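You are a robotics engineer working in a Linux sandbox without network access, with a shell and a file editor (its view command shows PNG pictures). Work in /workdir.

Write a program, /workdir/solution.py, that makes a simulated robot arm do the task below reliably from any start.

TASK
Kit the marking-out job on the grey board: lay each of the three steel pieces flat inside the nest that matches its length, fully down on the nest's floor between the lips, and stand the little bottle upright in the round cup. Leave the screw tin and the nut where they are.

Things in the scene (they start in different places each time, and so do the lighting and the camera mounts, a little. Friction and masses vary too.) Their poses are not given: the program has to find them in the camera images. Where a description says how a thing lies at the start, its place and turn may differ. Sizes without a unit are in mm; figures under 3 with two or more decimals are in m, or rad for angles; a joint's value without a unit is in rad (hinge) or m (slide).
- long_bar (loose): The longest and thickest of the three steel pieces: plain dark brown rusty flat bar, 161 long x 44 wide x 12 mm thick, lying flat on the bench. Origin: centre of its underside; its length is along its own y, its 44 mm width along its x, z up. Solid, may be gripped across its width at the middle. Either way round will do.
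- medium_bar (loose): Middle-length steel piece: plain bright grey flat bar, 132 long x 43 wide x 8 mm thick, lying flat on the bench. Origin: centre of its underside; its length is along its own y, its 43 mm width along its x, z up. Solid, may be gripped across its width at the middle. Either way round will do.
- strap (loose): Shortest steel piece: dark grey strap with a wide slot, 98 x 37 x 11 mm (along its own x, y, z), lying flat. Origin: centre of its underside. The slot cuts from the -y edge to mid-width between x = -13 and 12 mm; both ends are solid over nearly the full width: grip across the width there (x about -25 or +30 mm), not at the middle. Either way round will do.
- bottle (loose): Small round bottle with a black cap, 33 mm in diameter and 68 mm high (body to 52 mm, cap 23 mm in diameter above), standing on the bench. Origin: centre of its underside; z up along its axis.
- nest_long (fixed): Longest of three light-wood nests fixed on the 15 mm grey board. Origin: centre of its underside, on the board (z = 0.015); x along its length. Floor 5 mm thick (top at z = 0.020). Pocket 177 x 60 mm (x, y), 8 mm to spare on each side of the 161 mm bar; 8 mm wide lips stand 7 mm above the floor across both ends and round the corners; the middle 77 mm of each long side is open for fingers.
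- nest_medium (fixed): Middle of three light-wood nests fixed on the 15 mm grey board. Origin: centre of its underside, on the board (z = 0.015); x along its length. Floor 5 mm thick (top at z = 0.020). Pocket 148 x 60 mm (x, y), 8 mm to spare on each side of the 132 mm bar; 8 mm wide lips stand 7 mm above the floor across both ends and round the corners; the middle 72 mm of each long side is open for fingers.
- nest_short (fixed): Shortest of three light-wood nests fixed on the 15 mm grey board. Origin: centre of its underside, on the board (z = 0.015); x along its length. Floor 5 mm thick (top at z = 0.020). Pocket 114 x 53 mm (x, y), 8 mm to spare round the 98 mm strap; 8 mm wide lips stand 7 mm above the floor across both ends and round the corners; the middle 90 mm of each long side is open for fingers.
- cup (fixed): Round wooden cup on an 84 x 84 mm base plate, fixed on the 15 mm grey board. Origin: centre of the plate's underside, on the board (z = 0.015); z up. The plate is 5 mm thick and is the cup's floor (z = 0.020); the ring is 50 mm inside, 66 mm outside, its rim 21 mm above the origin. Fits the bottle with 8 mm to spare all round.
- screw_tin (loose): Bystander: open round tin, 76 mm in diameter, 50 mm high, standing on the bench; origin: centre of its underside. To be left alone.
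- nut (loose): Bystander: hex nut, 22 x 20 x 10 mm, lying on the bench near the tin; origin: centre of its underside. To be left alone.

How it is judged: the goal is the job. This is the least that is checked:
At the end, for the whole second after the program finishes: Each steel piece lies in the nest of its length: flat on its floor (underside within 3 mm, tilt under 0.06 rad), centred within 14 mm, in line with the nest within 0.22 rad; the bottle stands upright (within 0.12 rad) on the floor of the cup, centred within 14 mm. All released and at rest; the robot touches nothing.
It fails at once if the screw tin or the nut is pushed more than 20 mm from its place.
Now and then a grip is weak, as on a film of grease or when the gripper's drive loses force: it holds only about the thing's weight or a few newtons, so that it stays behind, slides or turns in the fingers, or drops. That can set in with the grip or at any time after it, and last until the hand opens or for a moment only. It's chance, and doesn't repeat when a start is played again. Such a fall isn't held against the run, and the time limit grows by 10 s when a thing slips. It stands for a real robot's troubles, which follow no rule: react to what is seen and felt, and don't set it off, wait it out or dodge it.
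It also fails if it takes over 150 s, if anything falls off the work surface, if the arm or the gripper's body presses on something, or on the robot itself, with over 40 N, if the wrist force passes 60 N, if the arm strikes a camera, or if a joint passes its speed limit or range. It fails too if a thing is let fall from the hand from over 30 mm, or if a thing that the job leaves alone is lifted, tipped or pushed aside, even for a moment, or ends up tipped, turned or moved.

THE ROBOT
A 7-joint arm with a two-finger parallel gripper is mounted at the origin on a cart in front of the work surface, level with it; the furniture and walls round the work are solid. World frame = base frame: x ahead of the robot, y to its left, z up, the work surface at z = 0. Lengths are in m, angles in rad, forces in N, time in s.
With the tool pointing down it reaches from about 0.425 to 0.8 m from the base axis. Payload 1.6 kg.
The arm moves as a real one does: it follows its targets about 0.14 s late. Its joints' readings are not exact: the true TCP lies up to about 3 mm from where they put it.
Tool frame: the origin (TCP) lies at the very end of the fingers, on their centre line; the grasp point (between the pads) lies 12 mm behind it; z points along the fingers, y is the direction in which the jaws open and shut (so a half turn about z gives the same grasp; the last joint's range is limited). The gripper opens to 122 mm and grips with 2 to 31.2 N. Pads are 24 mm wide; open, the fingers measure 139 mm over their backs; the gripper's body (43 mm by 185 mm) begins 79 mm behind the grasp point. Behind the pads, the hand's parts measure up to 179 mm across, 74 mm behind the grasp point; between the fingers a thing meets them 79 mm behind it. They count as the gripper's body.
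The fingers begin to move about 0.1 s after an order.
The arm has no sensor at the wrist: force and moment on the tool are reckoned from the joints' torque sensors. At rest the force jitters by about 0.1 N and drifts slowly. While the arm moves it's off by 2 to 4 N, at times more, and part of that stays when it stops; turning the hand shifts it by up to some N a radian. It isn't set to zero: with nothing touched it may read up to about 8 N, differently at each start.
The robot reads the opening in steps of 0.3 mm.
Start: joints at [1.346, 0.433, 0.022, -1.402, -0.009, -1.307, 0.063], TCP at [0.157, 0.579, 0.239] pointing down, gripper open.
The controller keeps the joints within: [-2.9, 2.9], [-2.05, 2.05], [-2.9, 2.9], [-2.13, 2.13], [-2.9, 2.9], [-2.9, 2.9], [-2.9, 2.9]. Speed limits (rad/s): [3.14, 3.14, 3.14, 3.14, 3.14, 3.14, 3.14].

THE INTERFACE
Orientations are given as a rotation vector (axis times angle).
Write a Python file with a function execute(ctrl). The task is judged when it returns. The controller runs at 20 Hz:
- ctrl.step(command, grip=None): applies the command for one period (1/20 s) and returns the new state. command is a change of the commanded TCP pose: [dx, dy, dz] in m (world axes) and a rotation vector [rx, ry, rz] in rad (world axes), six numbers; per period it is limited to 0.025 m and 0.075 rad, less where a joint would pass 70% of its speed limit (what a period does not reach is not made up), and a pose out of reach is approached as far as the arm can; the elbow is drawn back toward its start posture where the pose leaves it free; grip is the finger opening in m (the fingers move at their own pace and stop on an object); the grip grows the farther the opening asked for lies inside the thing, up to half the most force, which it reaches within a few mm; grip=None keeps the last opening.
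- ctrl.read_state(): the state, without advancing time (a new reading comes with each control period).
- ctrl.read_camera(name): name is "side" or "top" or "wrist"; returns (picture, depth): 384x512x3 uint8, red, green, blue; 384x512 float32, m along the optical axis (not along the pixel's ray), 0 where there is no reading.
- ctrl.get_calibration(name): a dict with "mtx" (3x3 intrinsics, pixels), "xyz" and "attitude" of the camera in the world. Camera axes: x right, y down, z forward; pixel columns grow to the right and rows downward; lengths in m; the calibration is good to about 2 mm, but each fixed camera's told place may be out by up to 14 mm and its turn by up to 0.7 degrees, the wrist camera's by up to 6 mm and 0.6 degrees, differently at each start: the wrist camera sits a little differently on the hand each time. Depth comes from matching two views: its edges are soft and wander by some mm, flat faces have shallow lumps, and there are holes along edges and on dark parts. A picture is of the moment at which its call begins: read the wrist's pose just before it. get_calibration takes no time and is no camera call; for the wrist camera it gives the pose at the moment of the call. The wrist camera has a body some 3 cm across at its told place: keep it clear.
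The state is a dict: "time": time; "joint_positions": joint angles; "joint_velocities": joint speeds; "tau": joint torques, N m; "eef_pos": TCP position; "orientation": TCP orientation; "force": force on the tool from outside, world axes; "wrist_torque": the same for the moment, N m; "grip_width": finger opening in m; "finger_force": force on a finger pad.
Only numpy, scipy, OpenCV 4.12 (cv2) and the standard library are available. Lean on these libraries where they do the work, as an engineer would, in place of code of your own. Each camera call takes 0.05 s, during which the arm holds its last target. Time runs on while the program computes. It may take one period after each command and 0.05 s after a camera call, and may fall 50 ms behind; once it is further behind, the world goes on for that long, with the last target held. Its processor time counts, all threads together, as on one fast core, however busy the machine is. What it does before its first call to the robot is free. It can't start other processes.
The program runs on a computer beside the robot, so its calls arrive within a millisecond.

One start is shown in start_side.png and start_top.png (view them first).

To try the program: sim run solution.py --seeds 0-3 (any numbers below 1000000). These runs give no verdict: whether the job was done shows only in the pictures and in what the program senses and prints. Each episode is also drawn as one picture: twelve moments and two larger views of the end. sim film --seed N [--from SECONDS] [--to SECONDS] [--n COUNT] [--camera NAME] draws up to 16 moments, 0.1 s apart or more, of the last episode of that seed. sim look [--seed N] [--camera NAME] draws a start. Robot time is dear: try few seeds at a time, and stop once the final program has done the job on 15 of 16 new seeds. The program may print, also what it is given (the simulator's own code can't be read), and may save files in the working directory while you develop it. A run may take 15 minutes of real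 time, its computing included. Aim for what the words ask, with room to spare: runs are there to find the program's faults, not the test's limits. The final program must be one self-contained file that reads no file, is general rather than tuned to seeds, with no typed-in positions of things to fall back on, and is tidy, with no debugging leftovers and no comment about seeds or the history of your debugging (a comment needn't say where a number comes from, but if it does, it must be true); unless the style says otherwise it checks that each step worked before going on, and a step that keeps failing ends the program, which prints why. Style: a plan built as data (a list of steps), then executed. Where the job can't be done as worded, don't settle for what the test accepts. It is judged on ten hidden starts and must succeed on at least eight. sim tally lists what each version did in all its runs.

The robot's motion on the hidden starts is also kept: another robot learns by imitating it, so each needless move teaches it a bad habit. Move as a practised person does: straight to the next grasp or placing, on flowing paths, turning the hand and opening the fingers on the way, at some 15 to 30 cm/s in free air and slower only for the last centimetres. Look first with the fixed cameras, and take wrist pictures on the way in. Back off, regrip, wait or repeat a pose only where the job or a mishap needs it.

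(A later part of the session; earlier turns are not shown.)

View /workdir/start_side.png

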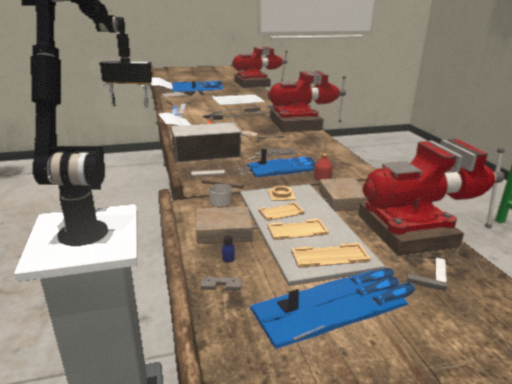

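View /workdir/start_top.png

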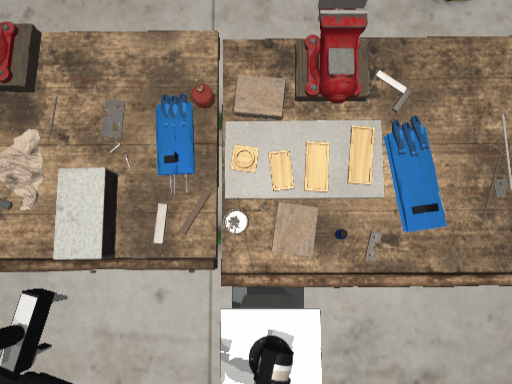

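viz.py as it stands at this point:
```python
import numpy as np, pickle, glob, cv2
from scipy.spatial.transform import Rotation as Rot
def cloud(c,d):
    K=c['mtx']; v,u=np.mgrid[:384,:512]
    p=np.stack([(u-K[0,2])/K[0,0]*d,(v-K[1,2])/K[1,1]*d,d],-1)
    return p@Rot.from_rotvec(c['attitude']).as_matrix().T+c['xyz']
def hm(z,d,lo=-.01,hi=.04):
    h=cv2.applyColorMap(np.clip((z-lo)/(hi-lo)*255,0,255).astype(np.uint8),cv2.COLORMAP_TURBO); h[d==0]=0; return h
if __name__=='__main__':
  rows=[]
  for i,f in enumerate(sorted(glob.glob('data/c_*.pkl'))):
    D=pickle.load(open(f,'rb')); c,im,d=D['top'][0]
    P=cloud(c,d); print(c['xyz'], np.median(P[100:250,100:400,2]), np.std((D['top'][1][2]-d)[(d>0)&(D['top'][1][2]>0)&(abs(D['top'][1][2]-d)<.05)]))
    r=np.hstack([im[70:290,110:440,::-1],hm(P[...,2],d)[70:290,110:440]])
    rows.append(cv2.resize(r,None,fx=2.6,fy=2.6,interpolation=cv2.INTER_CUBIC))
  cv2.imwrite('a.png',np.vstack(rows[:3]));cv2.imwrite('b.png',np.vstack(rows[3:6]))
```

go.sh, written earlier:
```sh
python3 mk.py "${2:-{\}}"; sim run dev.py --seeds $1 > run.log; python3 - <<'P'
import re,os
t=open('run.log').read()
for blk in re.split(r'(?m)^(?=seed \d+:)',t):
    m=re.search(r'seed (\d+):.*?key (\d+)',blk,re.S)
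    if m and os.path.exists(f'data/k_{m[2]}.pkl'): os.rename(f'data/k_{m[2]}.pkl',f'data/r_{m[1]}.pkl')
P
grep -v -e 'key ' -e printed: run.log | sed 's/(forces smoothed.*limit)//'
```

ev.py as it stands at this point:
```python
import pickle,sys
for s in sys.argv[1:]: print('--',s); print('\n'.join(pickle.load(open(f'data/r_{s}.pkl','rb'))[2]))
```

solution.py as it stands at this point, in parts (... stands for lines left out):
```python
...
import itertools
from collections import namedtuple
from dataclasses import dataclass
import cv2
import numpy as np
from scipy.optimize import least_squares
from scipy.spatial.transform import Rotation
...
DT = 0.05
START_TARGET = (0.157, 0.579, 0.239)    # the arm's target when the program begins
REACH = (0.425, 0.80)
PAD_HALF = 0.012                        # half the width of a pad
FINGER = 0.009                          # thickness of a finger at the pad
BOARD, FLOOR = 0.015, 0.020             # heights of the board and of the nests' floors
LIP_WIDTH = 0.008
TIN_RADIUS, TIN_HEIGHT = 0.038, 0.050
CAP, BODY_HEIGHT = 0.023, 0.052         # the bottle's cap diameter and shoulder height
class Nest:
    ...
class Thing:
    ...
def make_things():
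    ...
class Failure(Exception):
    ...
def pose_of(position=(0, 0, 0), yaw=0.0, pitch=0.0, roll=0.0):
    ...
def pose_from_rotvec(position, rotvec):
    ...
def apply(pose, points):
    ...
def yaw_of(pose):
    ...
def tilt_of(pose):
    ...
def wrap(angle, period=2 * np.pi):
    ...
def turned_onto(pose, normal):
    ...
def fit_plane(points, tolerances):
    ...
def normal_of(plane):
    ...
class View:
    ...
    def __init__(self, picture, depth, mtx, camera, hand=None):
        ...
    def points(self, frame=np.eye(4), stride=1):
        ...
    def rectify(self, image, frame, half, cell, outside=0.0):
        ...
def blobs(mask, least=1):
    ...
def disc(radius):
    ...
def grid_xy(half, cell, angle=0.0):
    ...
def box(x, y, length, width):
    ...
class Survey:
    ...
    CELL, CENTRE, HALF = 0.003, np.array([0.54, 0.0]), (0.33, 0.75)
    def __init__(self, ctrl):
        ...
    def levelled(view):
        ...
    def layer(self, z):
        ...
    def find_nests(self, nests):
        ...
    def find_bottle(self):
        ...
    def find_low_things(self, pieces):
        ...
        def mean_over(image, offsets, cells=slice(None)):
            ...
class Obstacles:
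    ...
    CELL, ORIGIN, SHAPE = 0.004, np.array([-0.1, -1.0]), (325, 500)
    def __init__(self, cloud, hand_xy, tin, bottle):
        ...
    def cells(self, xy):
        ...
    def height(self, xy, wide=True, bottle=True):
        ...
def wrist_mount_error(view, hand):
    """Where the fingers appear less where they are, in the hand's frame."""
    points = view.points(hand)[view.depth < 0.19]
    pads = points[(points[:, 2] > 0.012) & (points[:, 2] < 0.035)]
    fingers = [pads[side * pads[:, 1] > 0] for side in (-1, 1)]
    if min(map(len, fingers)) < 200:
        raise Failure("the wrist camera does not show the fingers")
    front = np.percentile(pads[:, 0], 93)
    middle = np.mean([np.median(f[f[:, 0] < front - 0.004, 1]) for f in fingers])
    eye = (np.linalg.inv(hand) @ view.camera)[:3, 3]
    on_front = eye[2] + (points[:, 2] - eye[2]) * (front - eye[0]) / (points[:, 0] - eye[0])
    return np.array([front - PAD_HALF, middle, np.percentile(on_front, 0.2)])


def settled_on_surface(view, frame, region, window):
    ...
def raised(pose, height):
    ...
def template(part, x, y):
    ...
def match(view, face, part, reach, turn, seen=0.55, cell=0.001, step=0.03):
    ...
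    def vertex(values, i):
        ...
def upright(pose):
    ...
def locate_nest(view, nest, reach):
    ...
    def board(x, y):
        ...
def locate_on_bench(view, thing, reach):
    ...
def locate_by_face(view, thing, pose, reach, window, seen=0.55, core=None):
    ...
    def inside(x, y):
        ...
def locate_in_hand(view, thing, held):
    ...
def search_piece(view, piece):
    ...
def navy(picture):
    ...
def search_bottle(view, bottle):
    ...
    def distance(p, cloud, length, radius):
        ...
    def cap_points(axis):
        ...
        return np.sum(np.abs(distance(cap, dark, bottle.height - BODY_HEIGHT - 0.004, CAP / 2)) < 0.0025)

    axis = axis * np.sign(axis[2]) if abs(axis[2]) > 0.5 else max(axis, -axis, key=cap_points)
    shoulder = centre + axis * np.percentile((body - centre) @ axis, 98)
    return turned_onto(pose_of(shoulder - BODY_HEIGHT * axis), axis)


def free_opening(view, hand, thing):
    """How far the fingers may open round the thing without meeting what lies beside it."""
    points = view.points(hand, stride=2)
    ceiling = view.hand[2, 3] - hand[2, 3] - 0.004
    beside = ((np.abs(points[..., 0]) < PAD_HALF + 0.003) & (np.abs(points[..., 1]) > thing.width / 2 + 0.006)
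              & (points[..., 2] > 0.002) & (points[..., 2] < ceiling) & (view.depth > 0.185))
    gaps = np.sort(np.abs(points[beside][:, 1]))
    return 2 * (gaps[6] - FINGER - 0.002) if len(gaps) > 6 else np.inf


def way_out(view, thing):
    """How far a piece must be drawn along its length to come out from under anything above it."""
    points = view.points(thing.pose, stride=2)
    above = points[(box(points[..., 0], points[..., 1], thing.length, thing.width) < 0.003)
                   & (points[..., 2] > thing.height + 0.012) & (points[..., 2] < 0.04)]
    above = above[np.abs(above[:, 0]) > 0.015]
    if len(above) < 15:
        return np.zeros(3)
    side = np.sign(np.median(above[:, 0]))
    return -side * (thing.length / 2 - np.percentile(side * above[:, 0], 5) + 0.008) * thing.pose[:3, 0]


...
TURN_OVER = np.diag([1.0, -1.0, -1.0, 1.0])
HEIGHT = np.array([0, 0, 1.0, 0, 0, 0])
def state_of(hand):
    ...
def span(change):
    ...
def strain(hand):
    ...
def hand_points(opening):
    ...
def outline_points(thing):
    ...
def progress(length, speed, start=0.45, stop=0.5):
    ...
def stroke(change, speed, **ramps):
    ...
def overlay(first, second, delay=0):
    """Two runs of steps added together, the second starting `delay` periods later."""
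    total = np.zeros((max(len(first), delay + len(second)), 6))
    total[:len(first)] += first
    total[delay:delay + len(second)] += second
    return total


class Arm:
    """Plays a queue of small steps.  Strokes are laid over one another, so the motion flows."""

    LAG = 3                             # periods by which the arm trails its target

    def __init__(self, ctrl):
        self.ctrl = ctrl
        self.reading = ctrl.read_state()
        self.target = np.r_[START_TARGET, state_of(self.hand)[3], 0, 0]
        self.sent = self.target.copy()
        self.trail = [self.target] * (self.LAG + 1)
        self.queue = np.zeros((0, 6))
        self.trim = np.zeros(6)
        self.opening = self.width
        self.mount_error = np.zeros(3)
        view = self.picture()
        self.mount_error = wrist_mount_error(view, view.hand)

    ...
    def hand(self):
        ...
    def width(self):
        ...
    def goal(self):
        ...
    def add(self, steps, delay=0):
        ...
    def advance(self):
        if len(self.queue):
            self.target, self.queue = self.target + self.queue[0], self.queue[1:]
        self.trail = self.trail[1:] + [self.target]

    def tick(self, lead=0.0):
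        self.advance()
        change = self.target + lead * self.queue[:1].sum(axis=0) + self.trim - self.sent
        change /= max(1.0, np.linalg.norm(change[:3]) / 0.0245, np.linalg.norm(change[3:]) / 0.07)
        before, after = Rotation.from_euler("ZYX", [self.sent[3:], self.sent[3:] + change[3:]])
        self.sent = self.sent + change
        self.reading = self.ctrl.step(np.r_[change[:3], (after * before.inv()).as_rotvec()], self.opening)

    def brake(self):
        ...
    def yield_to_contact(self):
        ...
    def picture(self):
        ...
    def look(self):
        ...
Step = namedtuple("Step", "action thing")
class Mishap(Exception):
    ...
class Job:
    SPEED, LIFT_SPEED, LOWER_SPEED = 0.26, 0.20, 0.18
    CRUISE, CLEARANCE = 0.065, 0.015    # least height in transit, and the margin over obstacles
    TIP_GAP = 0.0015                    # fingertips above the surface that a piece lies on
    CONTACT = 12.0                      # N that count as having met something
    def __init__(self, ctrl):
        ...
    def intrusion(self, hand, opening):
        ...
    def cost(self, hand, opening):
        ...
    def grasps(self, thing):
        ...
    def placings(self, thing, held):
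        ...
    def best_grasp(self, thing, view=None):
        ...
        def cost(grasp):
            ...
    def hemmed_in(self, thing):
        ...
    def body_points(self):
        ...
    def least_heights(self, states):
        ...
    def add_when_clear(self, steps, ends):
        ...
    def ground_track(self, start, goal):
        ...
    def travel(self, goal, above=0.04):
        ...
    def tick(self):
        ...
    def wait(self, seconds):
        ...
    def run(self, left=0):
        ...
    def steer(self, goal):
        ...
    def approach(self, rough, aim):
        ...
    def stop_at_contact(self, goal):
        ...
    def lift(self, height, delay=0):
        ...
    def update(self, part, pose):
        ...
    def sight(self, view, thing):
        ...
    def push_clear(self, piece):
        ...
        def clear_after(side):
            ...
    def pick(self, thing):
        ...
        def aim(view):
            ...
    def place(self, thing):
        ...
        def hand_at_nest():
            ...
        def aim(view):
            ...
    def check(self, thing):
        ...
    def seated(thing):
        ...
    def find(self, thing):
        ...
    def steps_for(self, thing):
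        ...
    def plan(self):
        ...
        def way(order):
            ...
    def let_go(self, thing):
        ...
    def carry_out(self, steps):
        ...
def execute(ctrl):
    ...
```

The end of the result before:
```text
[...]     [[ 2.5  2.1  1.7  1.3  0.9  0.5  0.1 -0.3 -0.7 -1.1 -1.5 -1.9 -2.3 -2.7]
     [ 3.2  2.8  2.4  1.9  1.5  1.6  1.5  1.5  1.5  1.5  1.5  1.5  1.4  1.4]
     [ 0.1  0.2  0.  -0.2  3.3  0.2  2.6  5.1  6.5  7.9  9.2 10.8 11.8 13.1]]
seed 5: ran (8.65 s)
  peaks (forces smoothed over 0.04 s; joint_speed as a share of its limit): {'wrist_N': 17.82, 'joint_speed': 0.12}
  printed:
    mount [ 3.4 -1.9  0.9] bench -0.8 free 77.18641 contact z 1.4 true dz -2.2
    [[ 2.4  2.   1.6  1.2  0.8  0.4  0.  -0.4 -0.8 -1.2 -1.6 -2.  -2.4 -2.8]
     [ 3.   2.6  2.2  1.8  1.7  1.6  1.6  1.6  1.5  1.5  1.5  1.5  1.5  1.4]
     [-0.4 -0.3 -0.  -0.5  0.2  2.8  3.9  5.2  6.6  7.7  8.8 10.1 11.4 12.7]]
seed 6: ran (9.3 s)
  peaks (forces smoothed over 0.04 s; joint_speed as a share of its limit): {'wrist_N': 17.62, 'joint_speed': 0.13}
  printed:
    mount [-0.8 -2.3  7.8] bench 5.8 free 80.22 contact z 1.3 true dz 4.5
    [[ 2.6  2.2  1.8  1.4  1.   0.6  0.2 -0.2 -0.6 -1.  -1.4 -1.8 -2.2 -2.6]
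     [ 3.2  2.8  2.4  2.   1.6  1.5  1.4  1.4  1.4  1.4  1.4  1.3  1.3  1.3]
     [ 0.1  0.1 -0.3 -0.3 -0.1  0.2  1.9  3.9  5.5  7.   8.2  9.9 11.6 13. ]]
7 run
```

```bash
cd /workdir; python3 - <<'E'
s=open('solution.py').read()
s=s.replace("    return np.array([front - PAD_HALF, middle, np.percentile(on_front, 0.2)])","    hidden_tip = 0.0034                 # the end of a finger gives no usable depth\n    return np.array([front - PAD_HALF, middle, np.percentile(on_front, 0.2) - hidden_tip])")
s=s.replace("    LAG = 3                             # periods by which the arm trails its target\n\n","").replace("        self.trail = [self.target] * (self.LAG + 1)\n","").replace("        self.trim = np.zeros(6)\n","").replace("        self.trail = self.trail[1:] + [self.target]\n","").replace(" + self.trim","")
open('solution.py','w').write(s)
E
bash go.sh 0-1; python3 ev.py 0 1
```

```text
seed 0: stopped at 2.15 s: the program stopped with an error, or used up its computing time (2.15 s, 0.1 s of it while the program computed)
  peaks : {'wrist_N': 2.46, 'joint_speed': 0.14}
    Traceback (most recent call last):
      File "/workdir/dev.py", line 1176, in execute
        try: _execute(_C)
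             ~~~~~~~~^^^^
      File "/workdir/dev.py", line 1123, in execute
        job.carry_out(job.plan())
        ~~~~~~~~~~~~~^^^^^^^^^^^^
      File "/workdir/dev.py", line 1106, in carry_out
        action(thing)
        ~~~~~~^^^^^^^
      File "/workdir/dev.py", line 1165, in g
        try: return f(self,t,*a)
                    ~^^^^^^^^^^^
      File "/workdir/dev.py", line 981, in pick
        if self.approach(thing.pose @ grasp, aim) > 0.003:
           ~~~~~~~~~~~~~^^^^^^^^^^^^^^^^^^^^^^^^^
      File "/workdir/dev.py", line 868, in approach
        hand = aim(arm.look())
      File "/workdir/dev.py", line 976, in aim
        arm.opening = np.clip(free_opening(view, hand, thing), thing.width + 0.005, arm.opening)
                              ~~~~~~~~~~~~^^^^^^^^^^^^^^^^^^^
      File "/workdir/dev.py", line 542, in free_opening
        beside = ((np.abs(points[..., 0]) < PAD_HALF + 0.003) & (np.abs(points[..., 1]) > thing.width / 2 + 0.006)
                  ~~~~~~~~~~~~~~~~~~~~~~~~~~~~~~~~~~~~~~~~~~~~~~~~~~~~~~~~~~~~~~~~~~~~~~~~~~~~~~~~~~~~~~~~~~~~~~~~
    ValueError: operands could not be broadcast together with shapes (192,256) (384,512) 
seed 1: stopped at 1.71 s: the program stopped with an error, or used up its computing time (1.71 s, 0.11 s of it while the program computed)
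  peaks : {'wrist_N': 2.46, 'joint_speed': 0.14}
    Traceback (most recent call last):
      File "/workdir/dev.py", line 1176, in execute
        try: _execute(_C)
             ~~~~~~~~^^^^
      File "/workdir/dev.py", line 1123, in execute
        job.carry_out(job.plan())
        ~~~~~~~~~~~~~^^^^^^^^^^^^
      File "/workdir/dev.py", line 1106, in carry_out
        action(thing)
        ~~~~~~^^^^^^^
      File "/workdir/dev.py", line 1165, in g
        try: return f(self,t,*a)
                    ~^^^^^^^^^^^
      File "/workdir/dev.py", line 981, in pick
        if self.approach(thing.pose @ grasp, aim) > 0.003:
           ~~~~~~~~~~~~~^^^^^^^^^^^^^^^^^^^^^^^^^
      File "/workdir/dev.py", line 868, in approach
        hand = aim(arm.look())
      File "/workdir/dev.py", line 976, in aim
        arm.opening = np.clip(free_opening(view, hand, thing), thing.width + 0.005, arm.opening)
                              ~~~~~~~~~~~~^^^^^^^^^^^^^^^^^^^
      File "/workdir/dev.py", line 542, in free_opening
        beside = ((np.abs(points[..., 0]) < PAD_HALF + 0.003) & (np.abs(points[..., 1]) > thing.width / 2 + 0.006)
                  ~~~~~~~~~~~~~~~~~~~~~~~~~~~~~~~~~~~~~~~~~~~~~~~~~~~~~~~~~~~~~~~~~~~~~~~~~~~~~~~~~~~~~~~~~~~~~~~~
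    ValueError: operands could not be broadcast together with shapes (192,256) (384,512) 
seed 0 drawn, picture: /workdir/pics/film_40_0.png
seed 1 drawn, picture: /workdir/pics/film_40_1.png
2 run
-- 0
0.25 #4   wrist_mount_error  [-0.004  -0.0025  0.0004]
0.35 #4 pick bottle 506.3 408.0 0.0 y0.000 t0.000
2.15 #5   locate_on_bench bottle 486.1 415.4 2.5 y-0.000 t0.000
2.15 #5   width 0.0571 held None
-- 1
0.25 #4   wrist_mount_error  [-0.0032  0.0035 -0.0001]
0.36 #4 pick bottle 395.7 442.1 0.0 y0.000 t0.000
1.71 #5   locate_on_bench bottle 398.3 440.6 2.4 y0.000 t0.000
1.71 #5   width 0.0571 held None
```

```bash
cd /workdir; python3 - <<'E'
s=open('solution.py').read()
a=s.index("def free_opening"); b=s.index("    gaps = np.sort")
s=s[:a]+'''def surroundings(view, frame):
    """Points in the given frame, without the fingers and the smear of false depth round them."""
    own = view.points(view.hand, stride=2)
    fingers = (own[..., 2] > -0.003) & (np.abs(own[..., 0]) < 0.025) & (np.abs(own[..., 1]) < 0.08)
    points = view.points(frame, stride=2)
    points[cv2.dilate(fingers.astype(np.uint8), disc(5)) > 0] = np.nan
    return points


def free_opening(view, hand, thing):
    """How far the fingers may open round the thing without meeting what lies beside it."""
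    points = surroundings(view, hand)
    smear = np.hypot(*np.gradient(view.depth[::2, ::2])) > 0.004
    beside = ((np.abs(points[..., 0]) < PAD_HALF + 0.003) & (np.abs(points[..., 1]) > thing.width / 2 + 0.006)
              & (points[..., 2] > 0.002) & ~smear)
'''+s[b:]
s=s.replace("    points = view.points(thing.pose, stride=2)\n    above","    points = surroundings(view, thing.pose)\n    above")
open('solution.py','w').write(s)
E
bash go.sh 0-1; python3 ev.py 0 1
```

```text
seed 0: ran (29.07 s, 0.12 s of it while the program computed)
  peaks : {'wrist_N': 7.77, 'joint_speed': 0.48}
    bottle in nest: 0.0 4.6 0.0 y0.797 t0.009
    strap in nest: 0.6 0.2 0.1 y-0.016 t0.009
    long bar in nest: 0.2 2.1 0.1 y0.007 t0.012
    medium bar in nest: 0.2 -0.6 0.1 y0.004 t0.012
    Done: all three pieces lie in their nests and the bottle stands in the cup.
seed 1: ran (29.92 s, 0.12 s of it while the program computed)
  peaks : {'wrist_N': 7.05, 'joint_speed': 0.27}
    bottle in nest: 0.8 -0.1 -0.1 y0.007 t0.035
    long bar in nest: 0.9 -0.9 0.0 y0.004 t0.014
    medium bar in nest: -0.6 0.2 0.1 y0.010 t0.003
    strap in nest: -0.2 -0.2 0.0 y0.023 t0.002
    Done: all three pieces lie in their nests and the bottle stands in the cup.
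seed 0 drawn, picture: /workdir/pics/film_42_0.png
seed 1 drawn, picture: /workdir/pics/film_42_1.png
2 run
-- 0
0.25 #4   wrist_mount_error  [-0.004  -0.0025  0.0004]
0.37 #4 pick bottle 506.3 408.0 0.0 y0.000 t0.000
2.17 #5   locate_on_bench bottle 486.1 415.2 2.4 y-0.000 t0.000
2.92 #6   locate_on_bench bottle 486.9 416.0 2.8 y0.000 t0.000
4.02 #6   width 0.0322 held -0.2 0.0 -24.8 y-1.311 t0.001
4.02 #6 place bottle 683.0 -165.9 20.0 y-0.142 t0.000
6.67 #7   locate_nest cup None
6.67 #7   locate_in_hand bottle -1.5 -0.2 -24.9 y-1.311 t0.040
7.07 #8   locate_nest cup 695.1 -170.5 23.0 y-0.142 t0.000
7.07 #8   locate_in_hand bottle -4.7 -0.5 -24.9 y-1.312 t0.086
7.57 #9   locate_nest cup 695.7 -170.4 23.1 y-0.142 t0.000
7.57 #9   locate_in_hand bottle -1.0 1.0 -24.9 y-1.312 t0.027
8.62 #9 check bottle 697.2 -168.2 28.2 y0.655 t0.006
9.22 #10 pick strap 375.8 -376.8 0.0 y0.000 t0.000
11.32 #11   locate_on_bench strap 386.4 -384.7 2.0 y0.010 t0.000
11.32 #11   way_out strap [0. 0. 0.]
12.12 #12   locate_on_bench strap 387.0 -385.5 2.4 y0.011 t0.000
12.12 #12   way_out strap [0. 0. 0.]
13.17 #12   width 0.0345 held 25.3 0.0 0.0 y-0.001 t0.002
13.17 #12 place strap 586.4 -265.1 20.0 y-0.185 t0.000
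14.37 #13   locate_nest short nest None
14.37 #13   locate_in_hand strap 25.1 -0.1 -0.1 y0.008 t0.012
14.77 #14   locate_nest short nest 598.6 -270.1 22.6 y-0.181 t0.000
14.77 #14   locate_in_hand strap 25.1 -0.1 -0.2 y-0.011 t0.010
15.07 #15   locate_nest short nest 598.5 -270.3 22.7 y-0.180 t0.000
15.07 #15   locate_in_hand strap 25.4 -0.7 -0.1 y0.005 t0.011
15.72 #15 check strap 599.6 -270.7 24.4 y-0.177 t0.001
16.17 #16 pick long bar 363.8 -250.8 0.0 y-0.349 t0.000
17.27 #17   locate_on_bench long bar 372.8 -256.0 2.2 y-0.386 t0.000
17.27 #17   way_out long bar [0. 0. 0.]
17.72 #18   locate_on_bench long bar 372.0 -256.0 2.3 y-0.385 t0.000
17.72 #18   way_out long bar [0. 0. 0.]
18.77 #18   width 0.0198 held -0.2 0.0 -1.2 y-0.000 t0.001
18.77 #18 place long bar 619.1 -39.6 20.0 y-0.184 t0.000
20.32 #19   locate_nest long nest 630.9 -43.6 22.9 y-0.166 t0.000
20.32 #19   locate_in_hand long bar 0.2 0.6 -1.2 y0.009 t0.001
20.62 #20   locate_nest long nest 629.3 -43.0 22.7 y-0.168 t0.000
20.62 #20   locate_in_hand long bar 0.5 0.5 -1.3 y0.006 t0.026
21.42 #20 check long bar 631.0 -42.7 24.0 y-0.166 t0.003
21.87 #21 pick medium bar 477.8 223.2 0.0 y-0.262 t0.000
23.37 #22   locate_on_bench medium bar 483.4 219.3 2.8 y-0.225 t0.000
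23.37 #22   way_out medium bar [0. 0. 0.]
23.82 #23   locate_on_bench medium bar 483.2 219.7 2.5 y-0.231 t0.000
23.82 #23   way_out medium bar [0. 0. 0.]
24.92 #23   width 0.0297 held -0.1 0.0 -1.0 y-0.000 t0.001
24.92 #23 place medium bar 648.8 93.9 20.0 y0.070 t0.000
26.02 #24   locate_nest medium nest 657.0 92.3 22.4 y0.079 t0.000
26.02 #24   locate_in_hand medium bar 0.4 0.4 -1.1 y-0.003 t0.017
26.32 #25   locate_nest medium nest 657.2 91.5 22.9 y0.082 t0.000
26.32 #25   locate_in_hand medium bar 0.8 0.4 -1.1 y-0.004 t0.012
26.97 #25 check medium bar 657.2 89.4 23.8 y0.083 t0.004
-- 1
0.25 #4   wrist_mount_error  [-0.0032  0.0035 -0.0001]
0.38 #4 pick bottle 395.7 442.1 0.0 y0.000 t0.000
1.73 #5   locate_on_bench bottle 398.2 441.1 2.3 y0.000 t0.000
2.48 #6   locate_on_bench bottle 399.1 441.5 2.6 y0.000 t0.000
3.58 #6   width 0.0322 held -0.3 0.0 -24.7 y-1.311 t0.001
3.58 #6 place bottle 569.5 -292.1 20.0 y0.000 t0.000
6.78 #7   locate_nest cup None
6.78 #7   locate_in_hand bottle -1.3 0.1 -24.9 y-1.311 t0.026
7.17 #8   locate_nest cup 574.0 -296.8 22.7 y-0.000 t0.000
7.17 #8   locate_in_hand bottle -4.3 -0.7 -24.9 y-1.312 t0.071
7.38 #9   locate_nest cup 573.9 -296.8 22.7 y-0.000 t0.000
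7.38 #9   locate_in_hand bottle -1.5 -0.1 -24.9 y-1.311 t0.031
8.22 #9 check bottle 576.7 -294.1 23.6 y0.008 t0.002
8.82 #10 pick long bar 386.5 -355.1 0.0 y-0.262 t0.000
10.57 #11   locate_on_bench long bar 389.8 -356.2 2.2 y-0.276 t0.000
10.57 #11   way_out long bar [0. 0. 0.]
11.28 #12   locate_on_bench long bar 389.8 -356.6 2.3 y-0.278 t0.000
11.28 #12   way_out long bar [0. 0. 0.]
12.38 #12   width 0.0198 held 0.1 0.0 -0.2 y-0.002 t0.001
12.38 #12 place long bar 638.2 78.9 20.0 y0.162 t0.000
14.62 #13   locate_nest long nest 642.4 75.5 22.6 y0.165 t0.000
14.62 #13   locate_in_hand long bar 0.7 0.3 -0.1 y-0.002 t0.005
14.93 #14   locate_nest long nest 640.8 75.8 22.7 y0.168 t0.000
14.93 #14   locate_in_hand long bar 0.4 0.3 -0.2 y-0.002 t0.005
15.57 #14 check long bar 641.2 74.3 23.5 y0.167 t0.001
16.02 #15 pick medium bar 458.5 274.9 0.0 y0.000 t0.000
17.38 #16   locate_on_bench medium bar 457.3 269.1 2.6 y-0.031 t0.000
17.38 #16   way_out medium bar [0. 0. 0.]
17.82 #17   locate_on_bench medium bar 457.5 269.1 2.4 y-0.027 t0.000
17.82 #17   way_out medium bar [-0.0076  0.0002 -0.    ]
19.07 #17   width 0.0297 held -1.3 0.0 -1.2 y0.003 t0.002
19.07 #17 place medium bar 597.4 -180.0 20.0 y-0.037 t0.000
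21.32 #18   locate_nest medium nest 600.9 -181.8 22.5 y-0.031 t0.000
21.32 #18   locate_in_hand medium bar -0.0 0.1 -1.2 y-0.002 t0.007
21.62 #19   locate_nest medium nest 600.7 -182.6 22.6 y-0.042 t0.000
21.62 #19   locate_in_hand medium bar 0.2 0.3 -1.2 y-0.003 t0.004
22.32 #19 check medium bar 601.3 -181.6 22.8 y-0.038 t0.001
22.77 #20 pick strap 386.5 -217.1 0.0 y0.524 t0.000
23.82 #21   locate_on_bench strap 391.9 -218.4 2.4 y0.519 t0.000
23.82 #21   way_out strap [0. 0. 0.]
24.27 #22   locate_on_bench strap 392.0 -218.3 2.3 y0.519 t0.000
24.27 #22   way_out strap [0. 0. 0.]
25.32 #22   width 0.0348 held -24.5 0.0 -1.0 y-0.003 t0.001
25.32 #22 place strap 637.0 -59.6 20.0 y0.000 t0.000
26.73 #23   locate_nest short nest 640.3 -62.3 22.7 y0.008 t0.000
26.73 #23   locate_in_hand strap -23.3 -0.4 -1.3 y0.018 t0.003
27.02 #24   locate_nest short nest 640.8 -61.8 22.8 y0.010 t0.000
27.02 #24   locate_in_hand strap -23.4 0.8 -1.2 y-0.011 t0.001
27.82 #24 check strap 641.1 -61.8 23.1 y0.012 t0.000
```

View /workdir/pics/film_42_0.png

```bash
cd /workdir; cat > pl.py <<'E'
import pickle,sys,cv2,numpy as np
from viz import cloud,hm
log,pics,ev=pickle.load(open(f'data/r_{sys.argv[1]}.pkl','rb'))
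t=np.array([l[2]['time'] for l in log]);P=np.array([l[2]['eef_pos'] for l in log]);T=np.array([l[0] if l[0] is not None else np.full(6,np.nan) for l in log])
F=np.array([l[2]['force'] for l in log]);W=np.array([l[2]['grip_width'] for l in log]);FF=np.array([l[2]['finger_force'] for l in log])
t0,t1=(float(sys.argv[2]),float(sys.argv[3])) if len(sys.argv)>3 else (0,t[-1])
V=np.r_[0,np.linalg.norm(np.diff(P,axis=0),axis=1)/np.diff(t)]
img=np.full((1000,1900,3),255,'u1')
def pl(y,row,lo,hi,c,n):
    pts=np.c_[(t-t0)/(t1-t0)*1900,row*200+195-np.clip((np.nan_to_num(y)-lo)/(hi-lo),0,1)*190].astype(np.int32); cv2.polylines(img,[pts],0,c,1,cv2.LINE_AA); cv2.putText(img,f'{n} {lo}..{hi}',(5+c[2],row*200+15),0,.5,c); cv2.line(img,(0,row*200+195),(1900,row*200+195),(150,150,150))
pl(V,0,0,.4,(0,0,0),'speed');pl(P[:,2],1,0,.16,(0,0,0),'z');pl(T[:,2],1,0,.16,(0,0,255),'zt');pl(F[:,2]-np.median(F[:,2]),2,-15,15,(0,0,0),'Fz');pl(W,3,0,.1,(0,0,0),'w');pl(FF,3,0,35,(0,0,255),'ff');pl(T[:,3],4,-2,2,(0,0,0),'yaw');pl(T[:,4],4,-1,1,(0,0,255),'pitch')
for s in range(int(t0),int(t1)+1): cv2.putText(img,str(s),(int((s-t0)/(t1-t0)*1900),998),0,.4,(0,0,0))
for p in pics: x=int((p[1]['time']-t0)/(t1-t0)*1900); cv2.line(img,(x,0),(x,400),(0,200,0))
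cv2.imwrite('a.png',img)
E
cat > pp.py <<'E'
import pickle,sys,cv2,numpy as np
from viz import cloud,hm
T=[]
for a in sys.argv[1:]:
    s,ii=a.split(':'); log,pics,ev=pickle.load(open(f'data/r_{s}.pkl','rb'))
    for i in ii.split(','):
        n,st,c,im,d=pics[int(i)]; o=np.hstack([im[...,::-1],hm(cloud(c,d)[...,2],d,-.005,.06)]); cv2.putText(o,f'{s}#{i}',(5,20),0,.7,(0,255,255),2); T.append(o)
if len(T)%2: T.append(T[0]*0)
cv2.imwrite('b.png',np.vstack([np.hstack(T[i:i+2]) for i in range(0,len(T),2)]))
E
python3 pl.py 0; python3 pp.py 0:7,8,9,10,13,14,19,21
```

View /workdir/a.png

View /workdir/b.png

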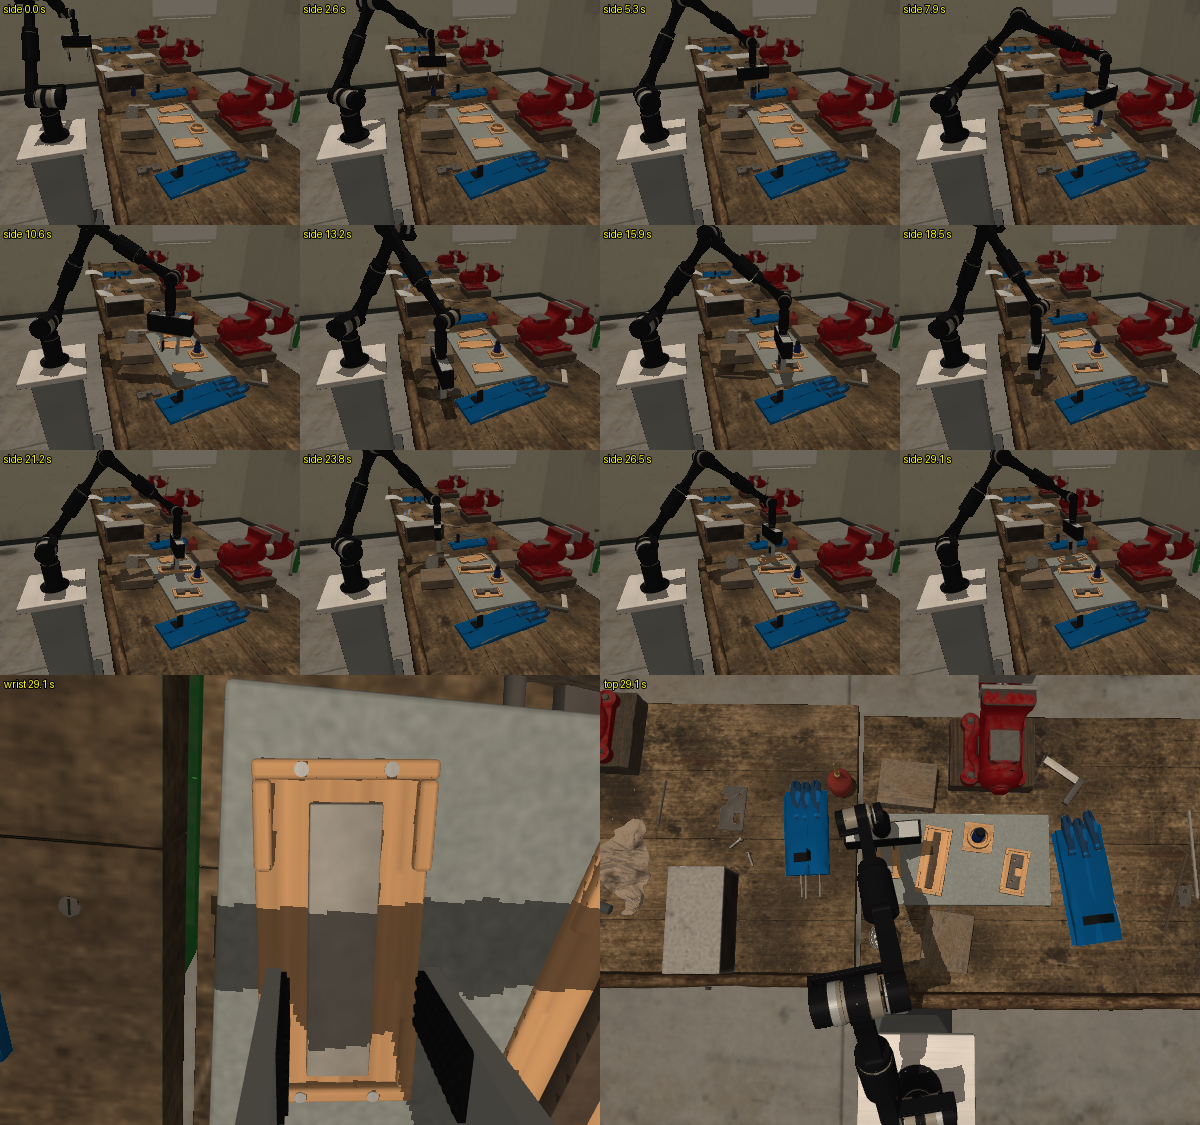

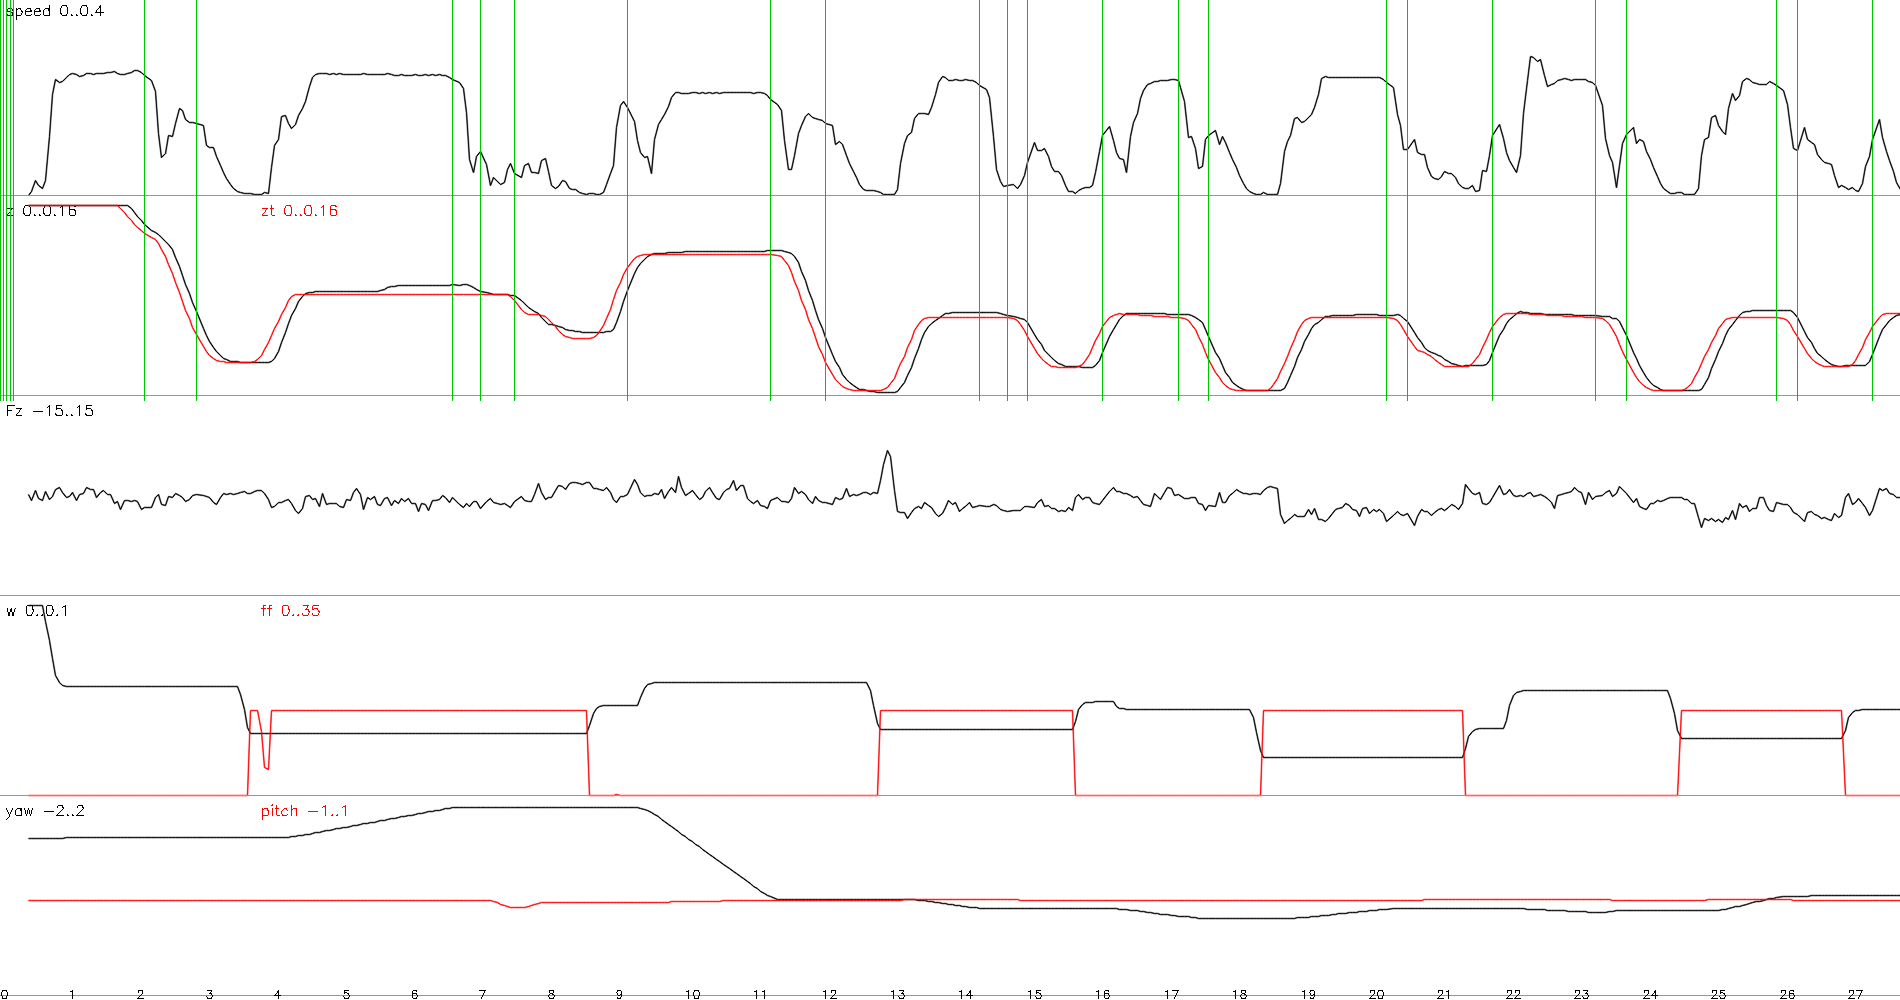

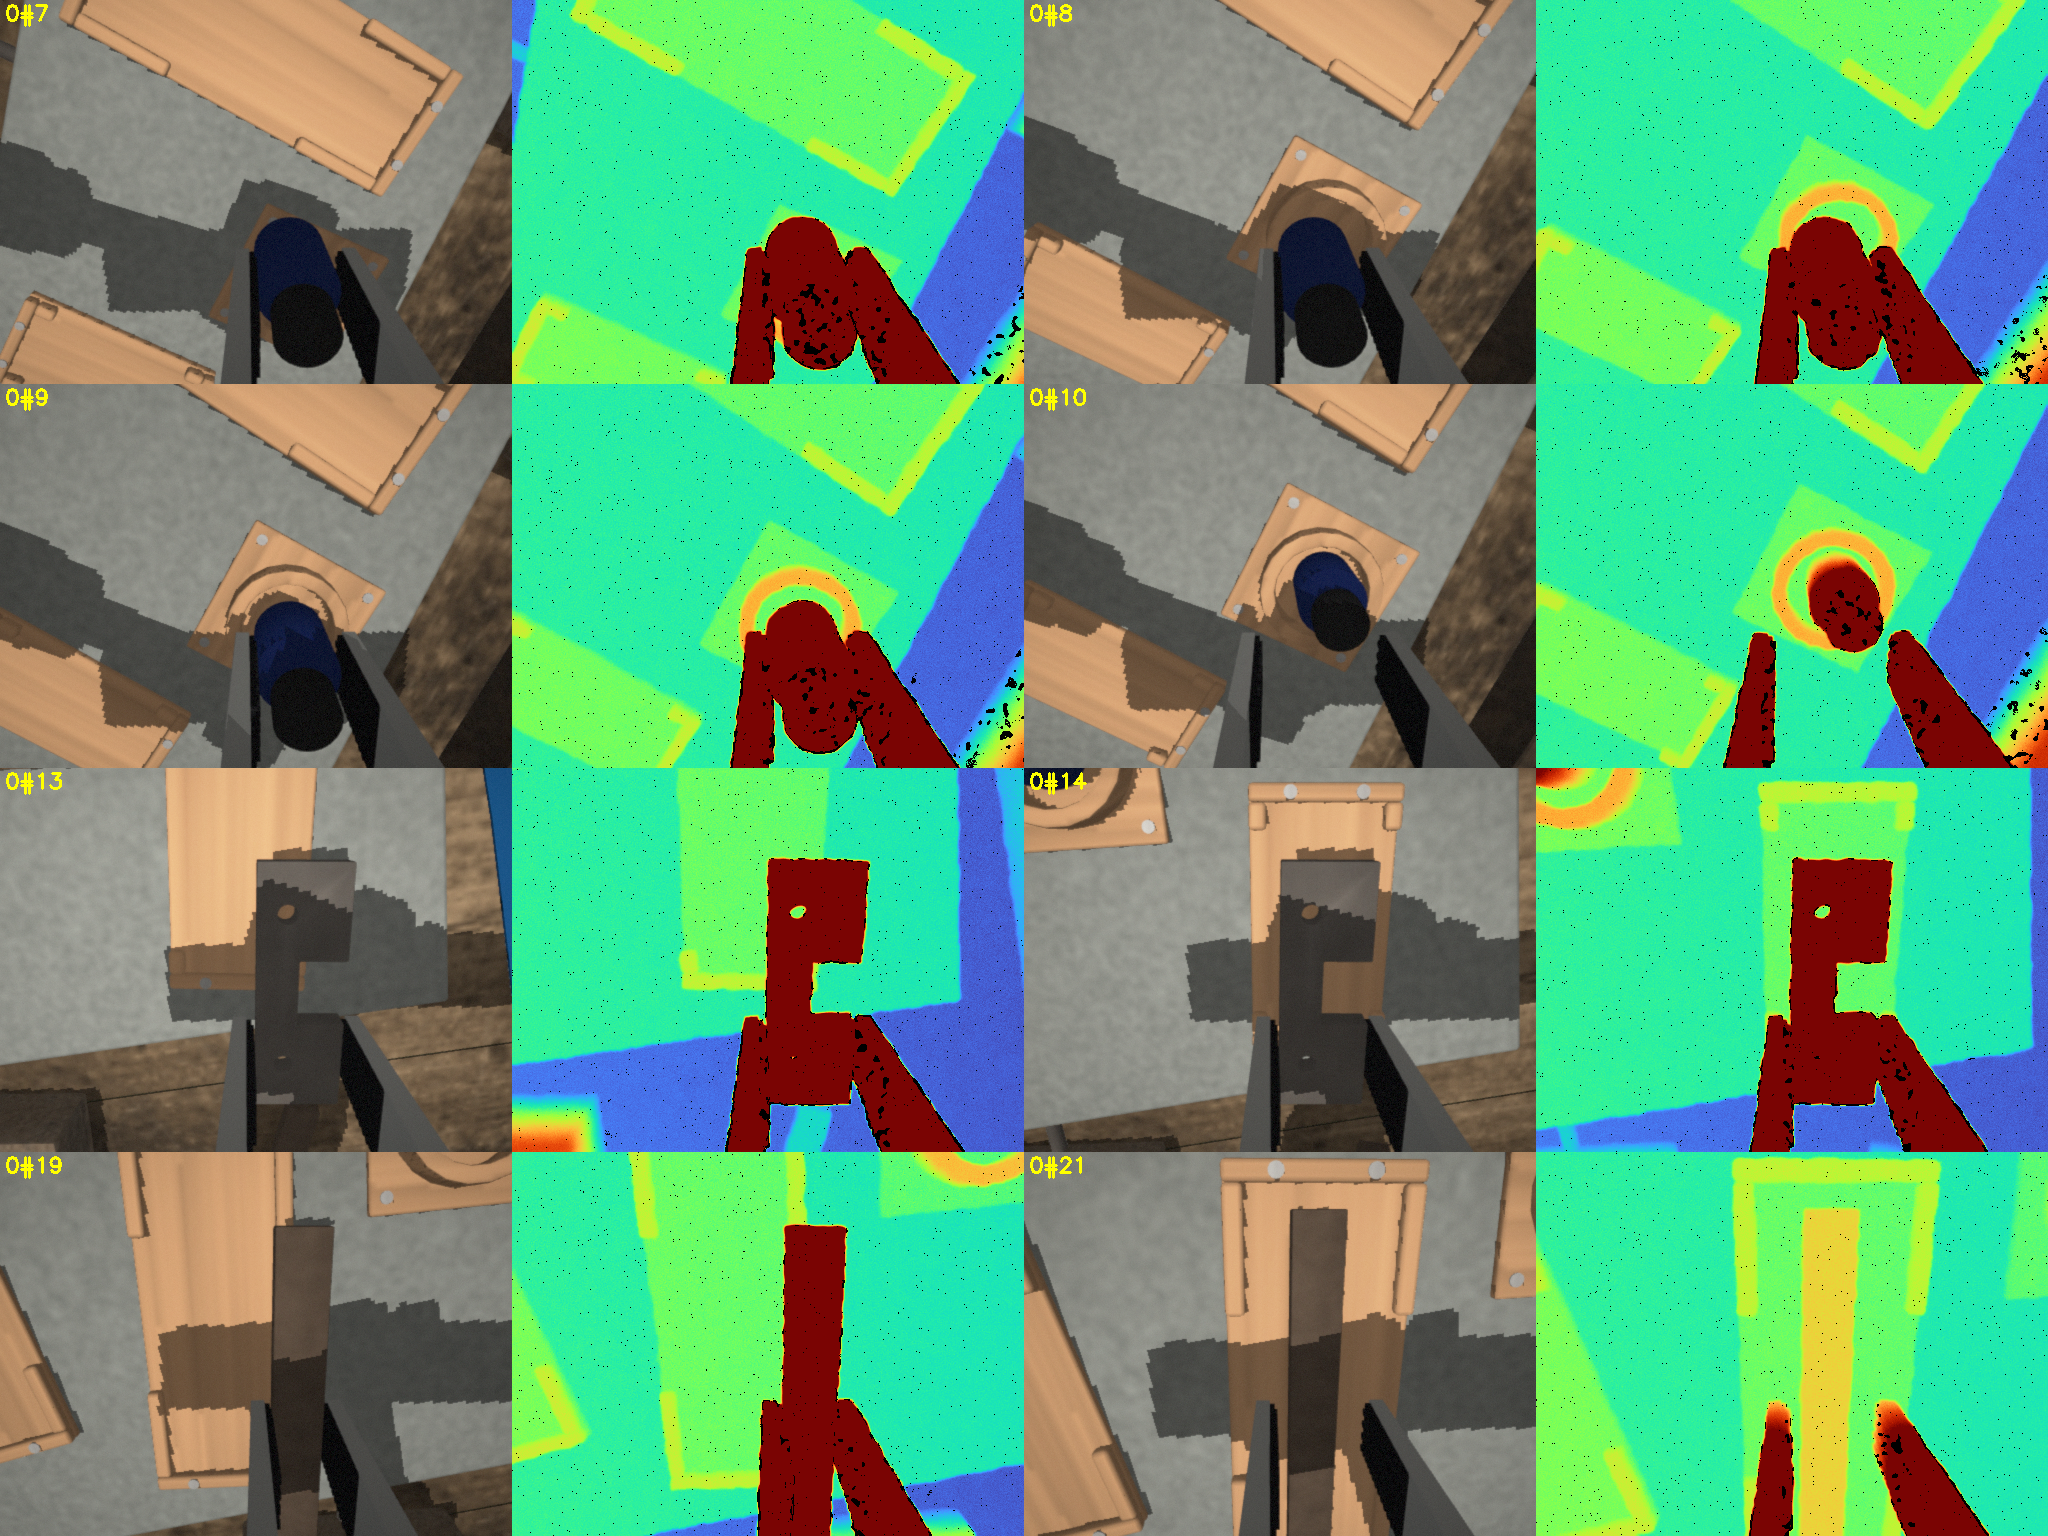

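```bash
cd /workdir; cat > pe.py <<'E'
import pickle,sys,cv2,numpy as np
img=np.full((1200,1900,3),255,'u1')
from solution import *
for k,sd in enumerate(sys.argv[1:]):
    log,pics,ev=pickle.load(open(f'data/r_{sd}.pkl','rb'))
    log=[l for l in log if l[0] is not None]
    t=np.array([l[2]['time'] for l in log]);P=np.array([state_of(pose_from_rotvec(l[2]['eef_pos'],l[2]['orientation'])@TURN_OVER) for l in log]);T=np.array([l[0] for l in log])
    for lag in (.1,.12,.14,.16,.18):
        E=P-np.array([np.interp(t-lag,t,c) for c in T.T]).T; print(lag,(E.std(0)*1e3).round(1))
    E=P-np.array([np.interp(t-.14,t,c) for c in T.T]).T
    def pl(y,row,lo,hi,c):
        pts=np.c_[t/t[-1]*1900,row*200+195-np.clip((y-lo)/(hi-lo),0,1)*190].astype(np.int32); cv2.polylines(img,[pts],0,c,1,cv2.LINE_AA); cv2.line(img,(0,row*200+100),(1900,row*200+100),(150,150,150))
    for i,c in enumerate([(0,0,255),(0,160,0),(255,0,0)]): pl(E[:,i],3*k,-.01,.01,c); pl(E[:,3+i],3*k+1,-.02,.02,c); pl(P[:,i]*[.2,.2,1][i]-[.1,0,.08][i],3*k+2,-.08,.08,c)
cv2.imwrite('a.png',img)
E
python3 pe.py 0 1
```

View /workdir/a.png

```text
0.1 [ 5.7  4.6  4.6 14.8  5.7  3.9]
0.12 [3.8 3.4 3.8 9.9 5.6 3.9]
0.14 [2.4 3.2 3.2 6.6 5.5 3.9]
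0.16 [2.4 4.1 3.  7.3 5.5 4. ]
0.18 [ 3.8  5.6  3.3 11.2  5.6  4. ]
0.1 [ 4.5  5.4  4.5 11.4  5.4  3.5]
0.12 [3.  3.3 3.7 6.9 5.4 3.5]
0.14 [2.1 2.2 3.  4.9 5.4 3.5]
0.16 [2.5 3.2 2.8 7.7 5.4 3.5]
0.18 [ 3.9  5.3  3.  12.4  5.4  3.5]
```

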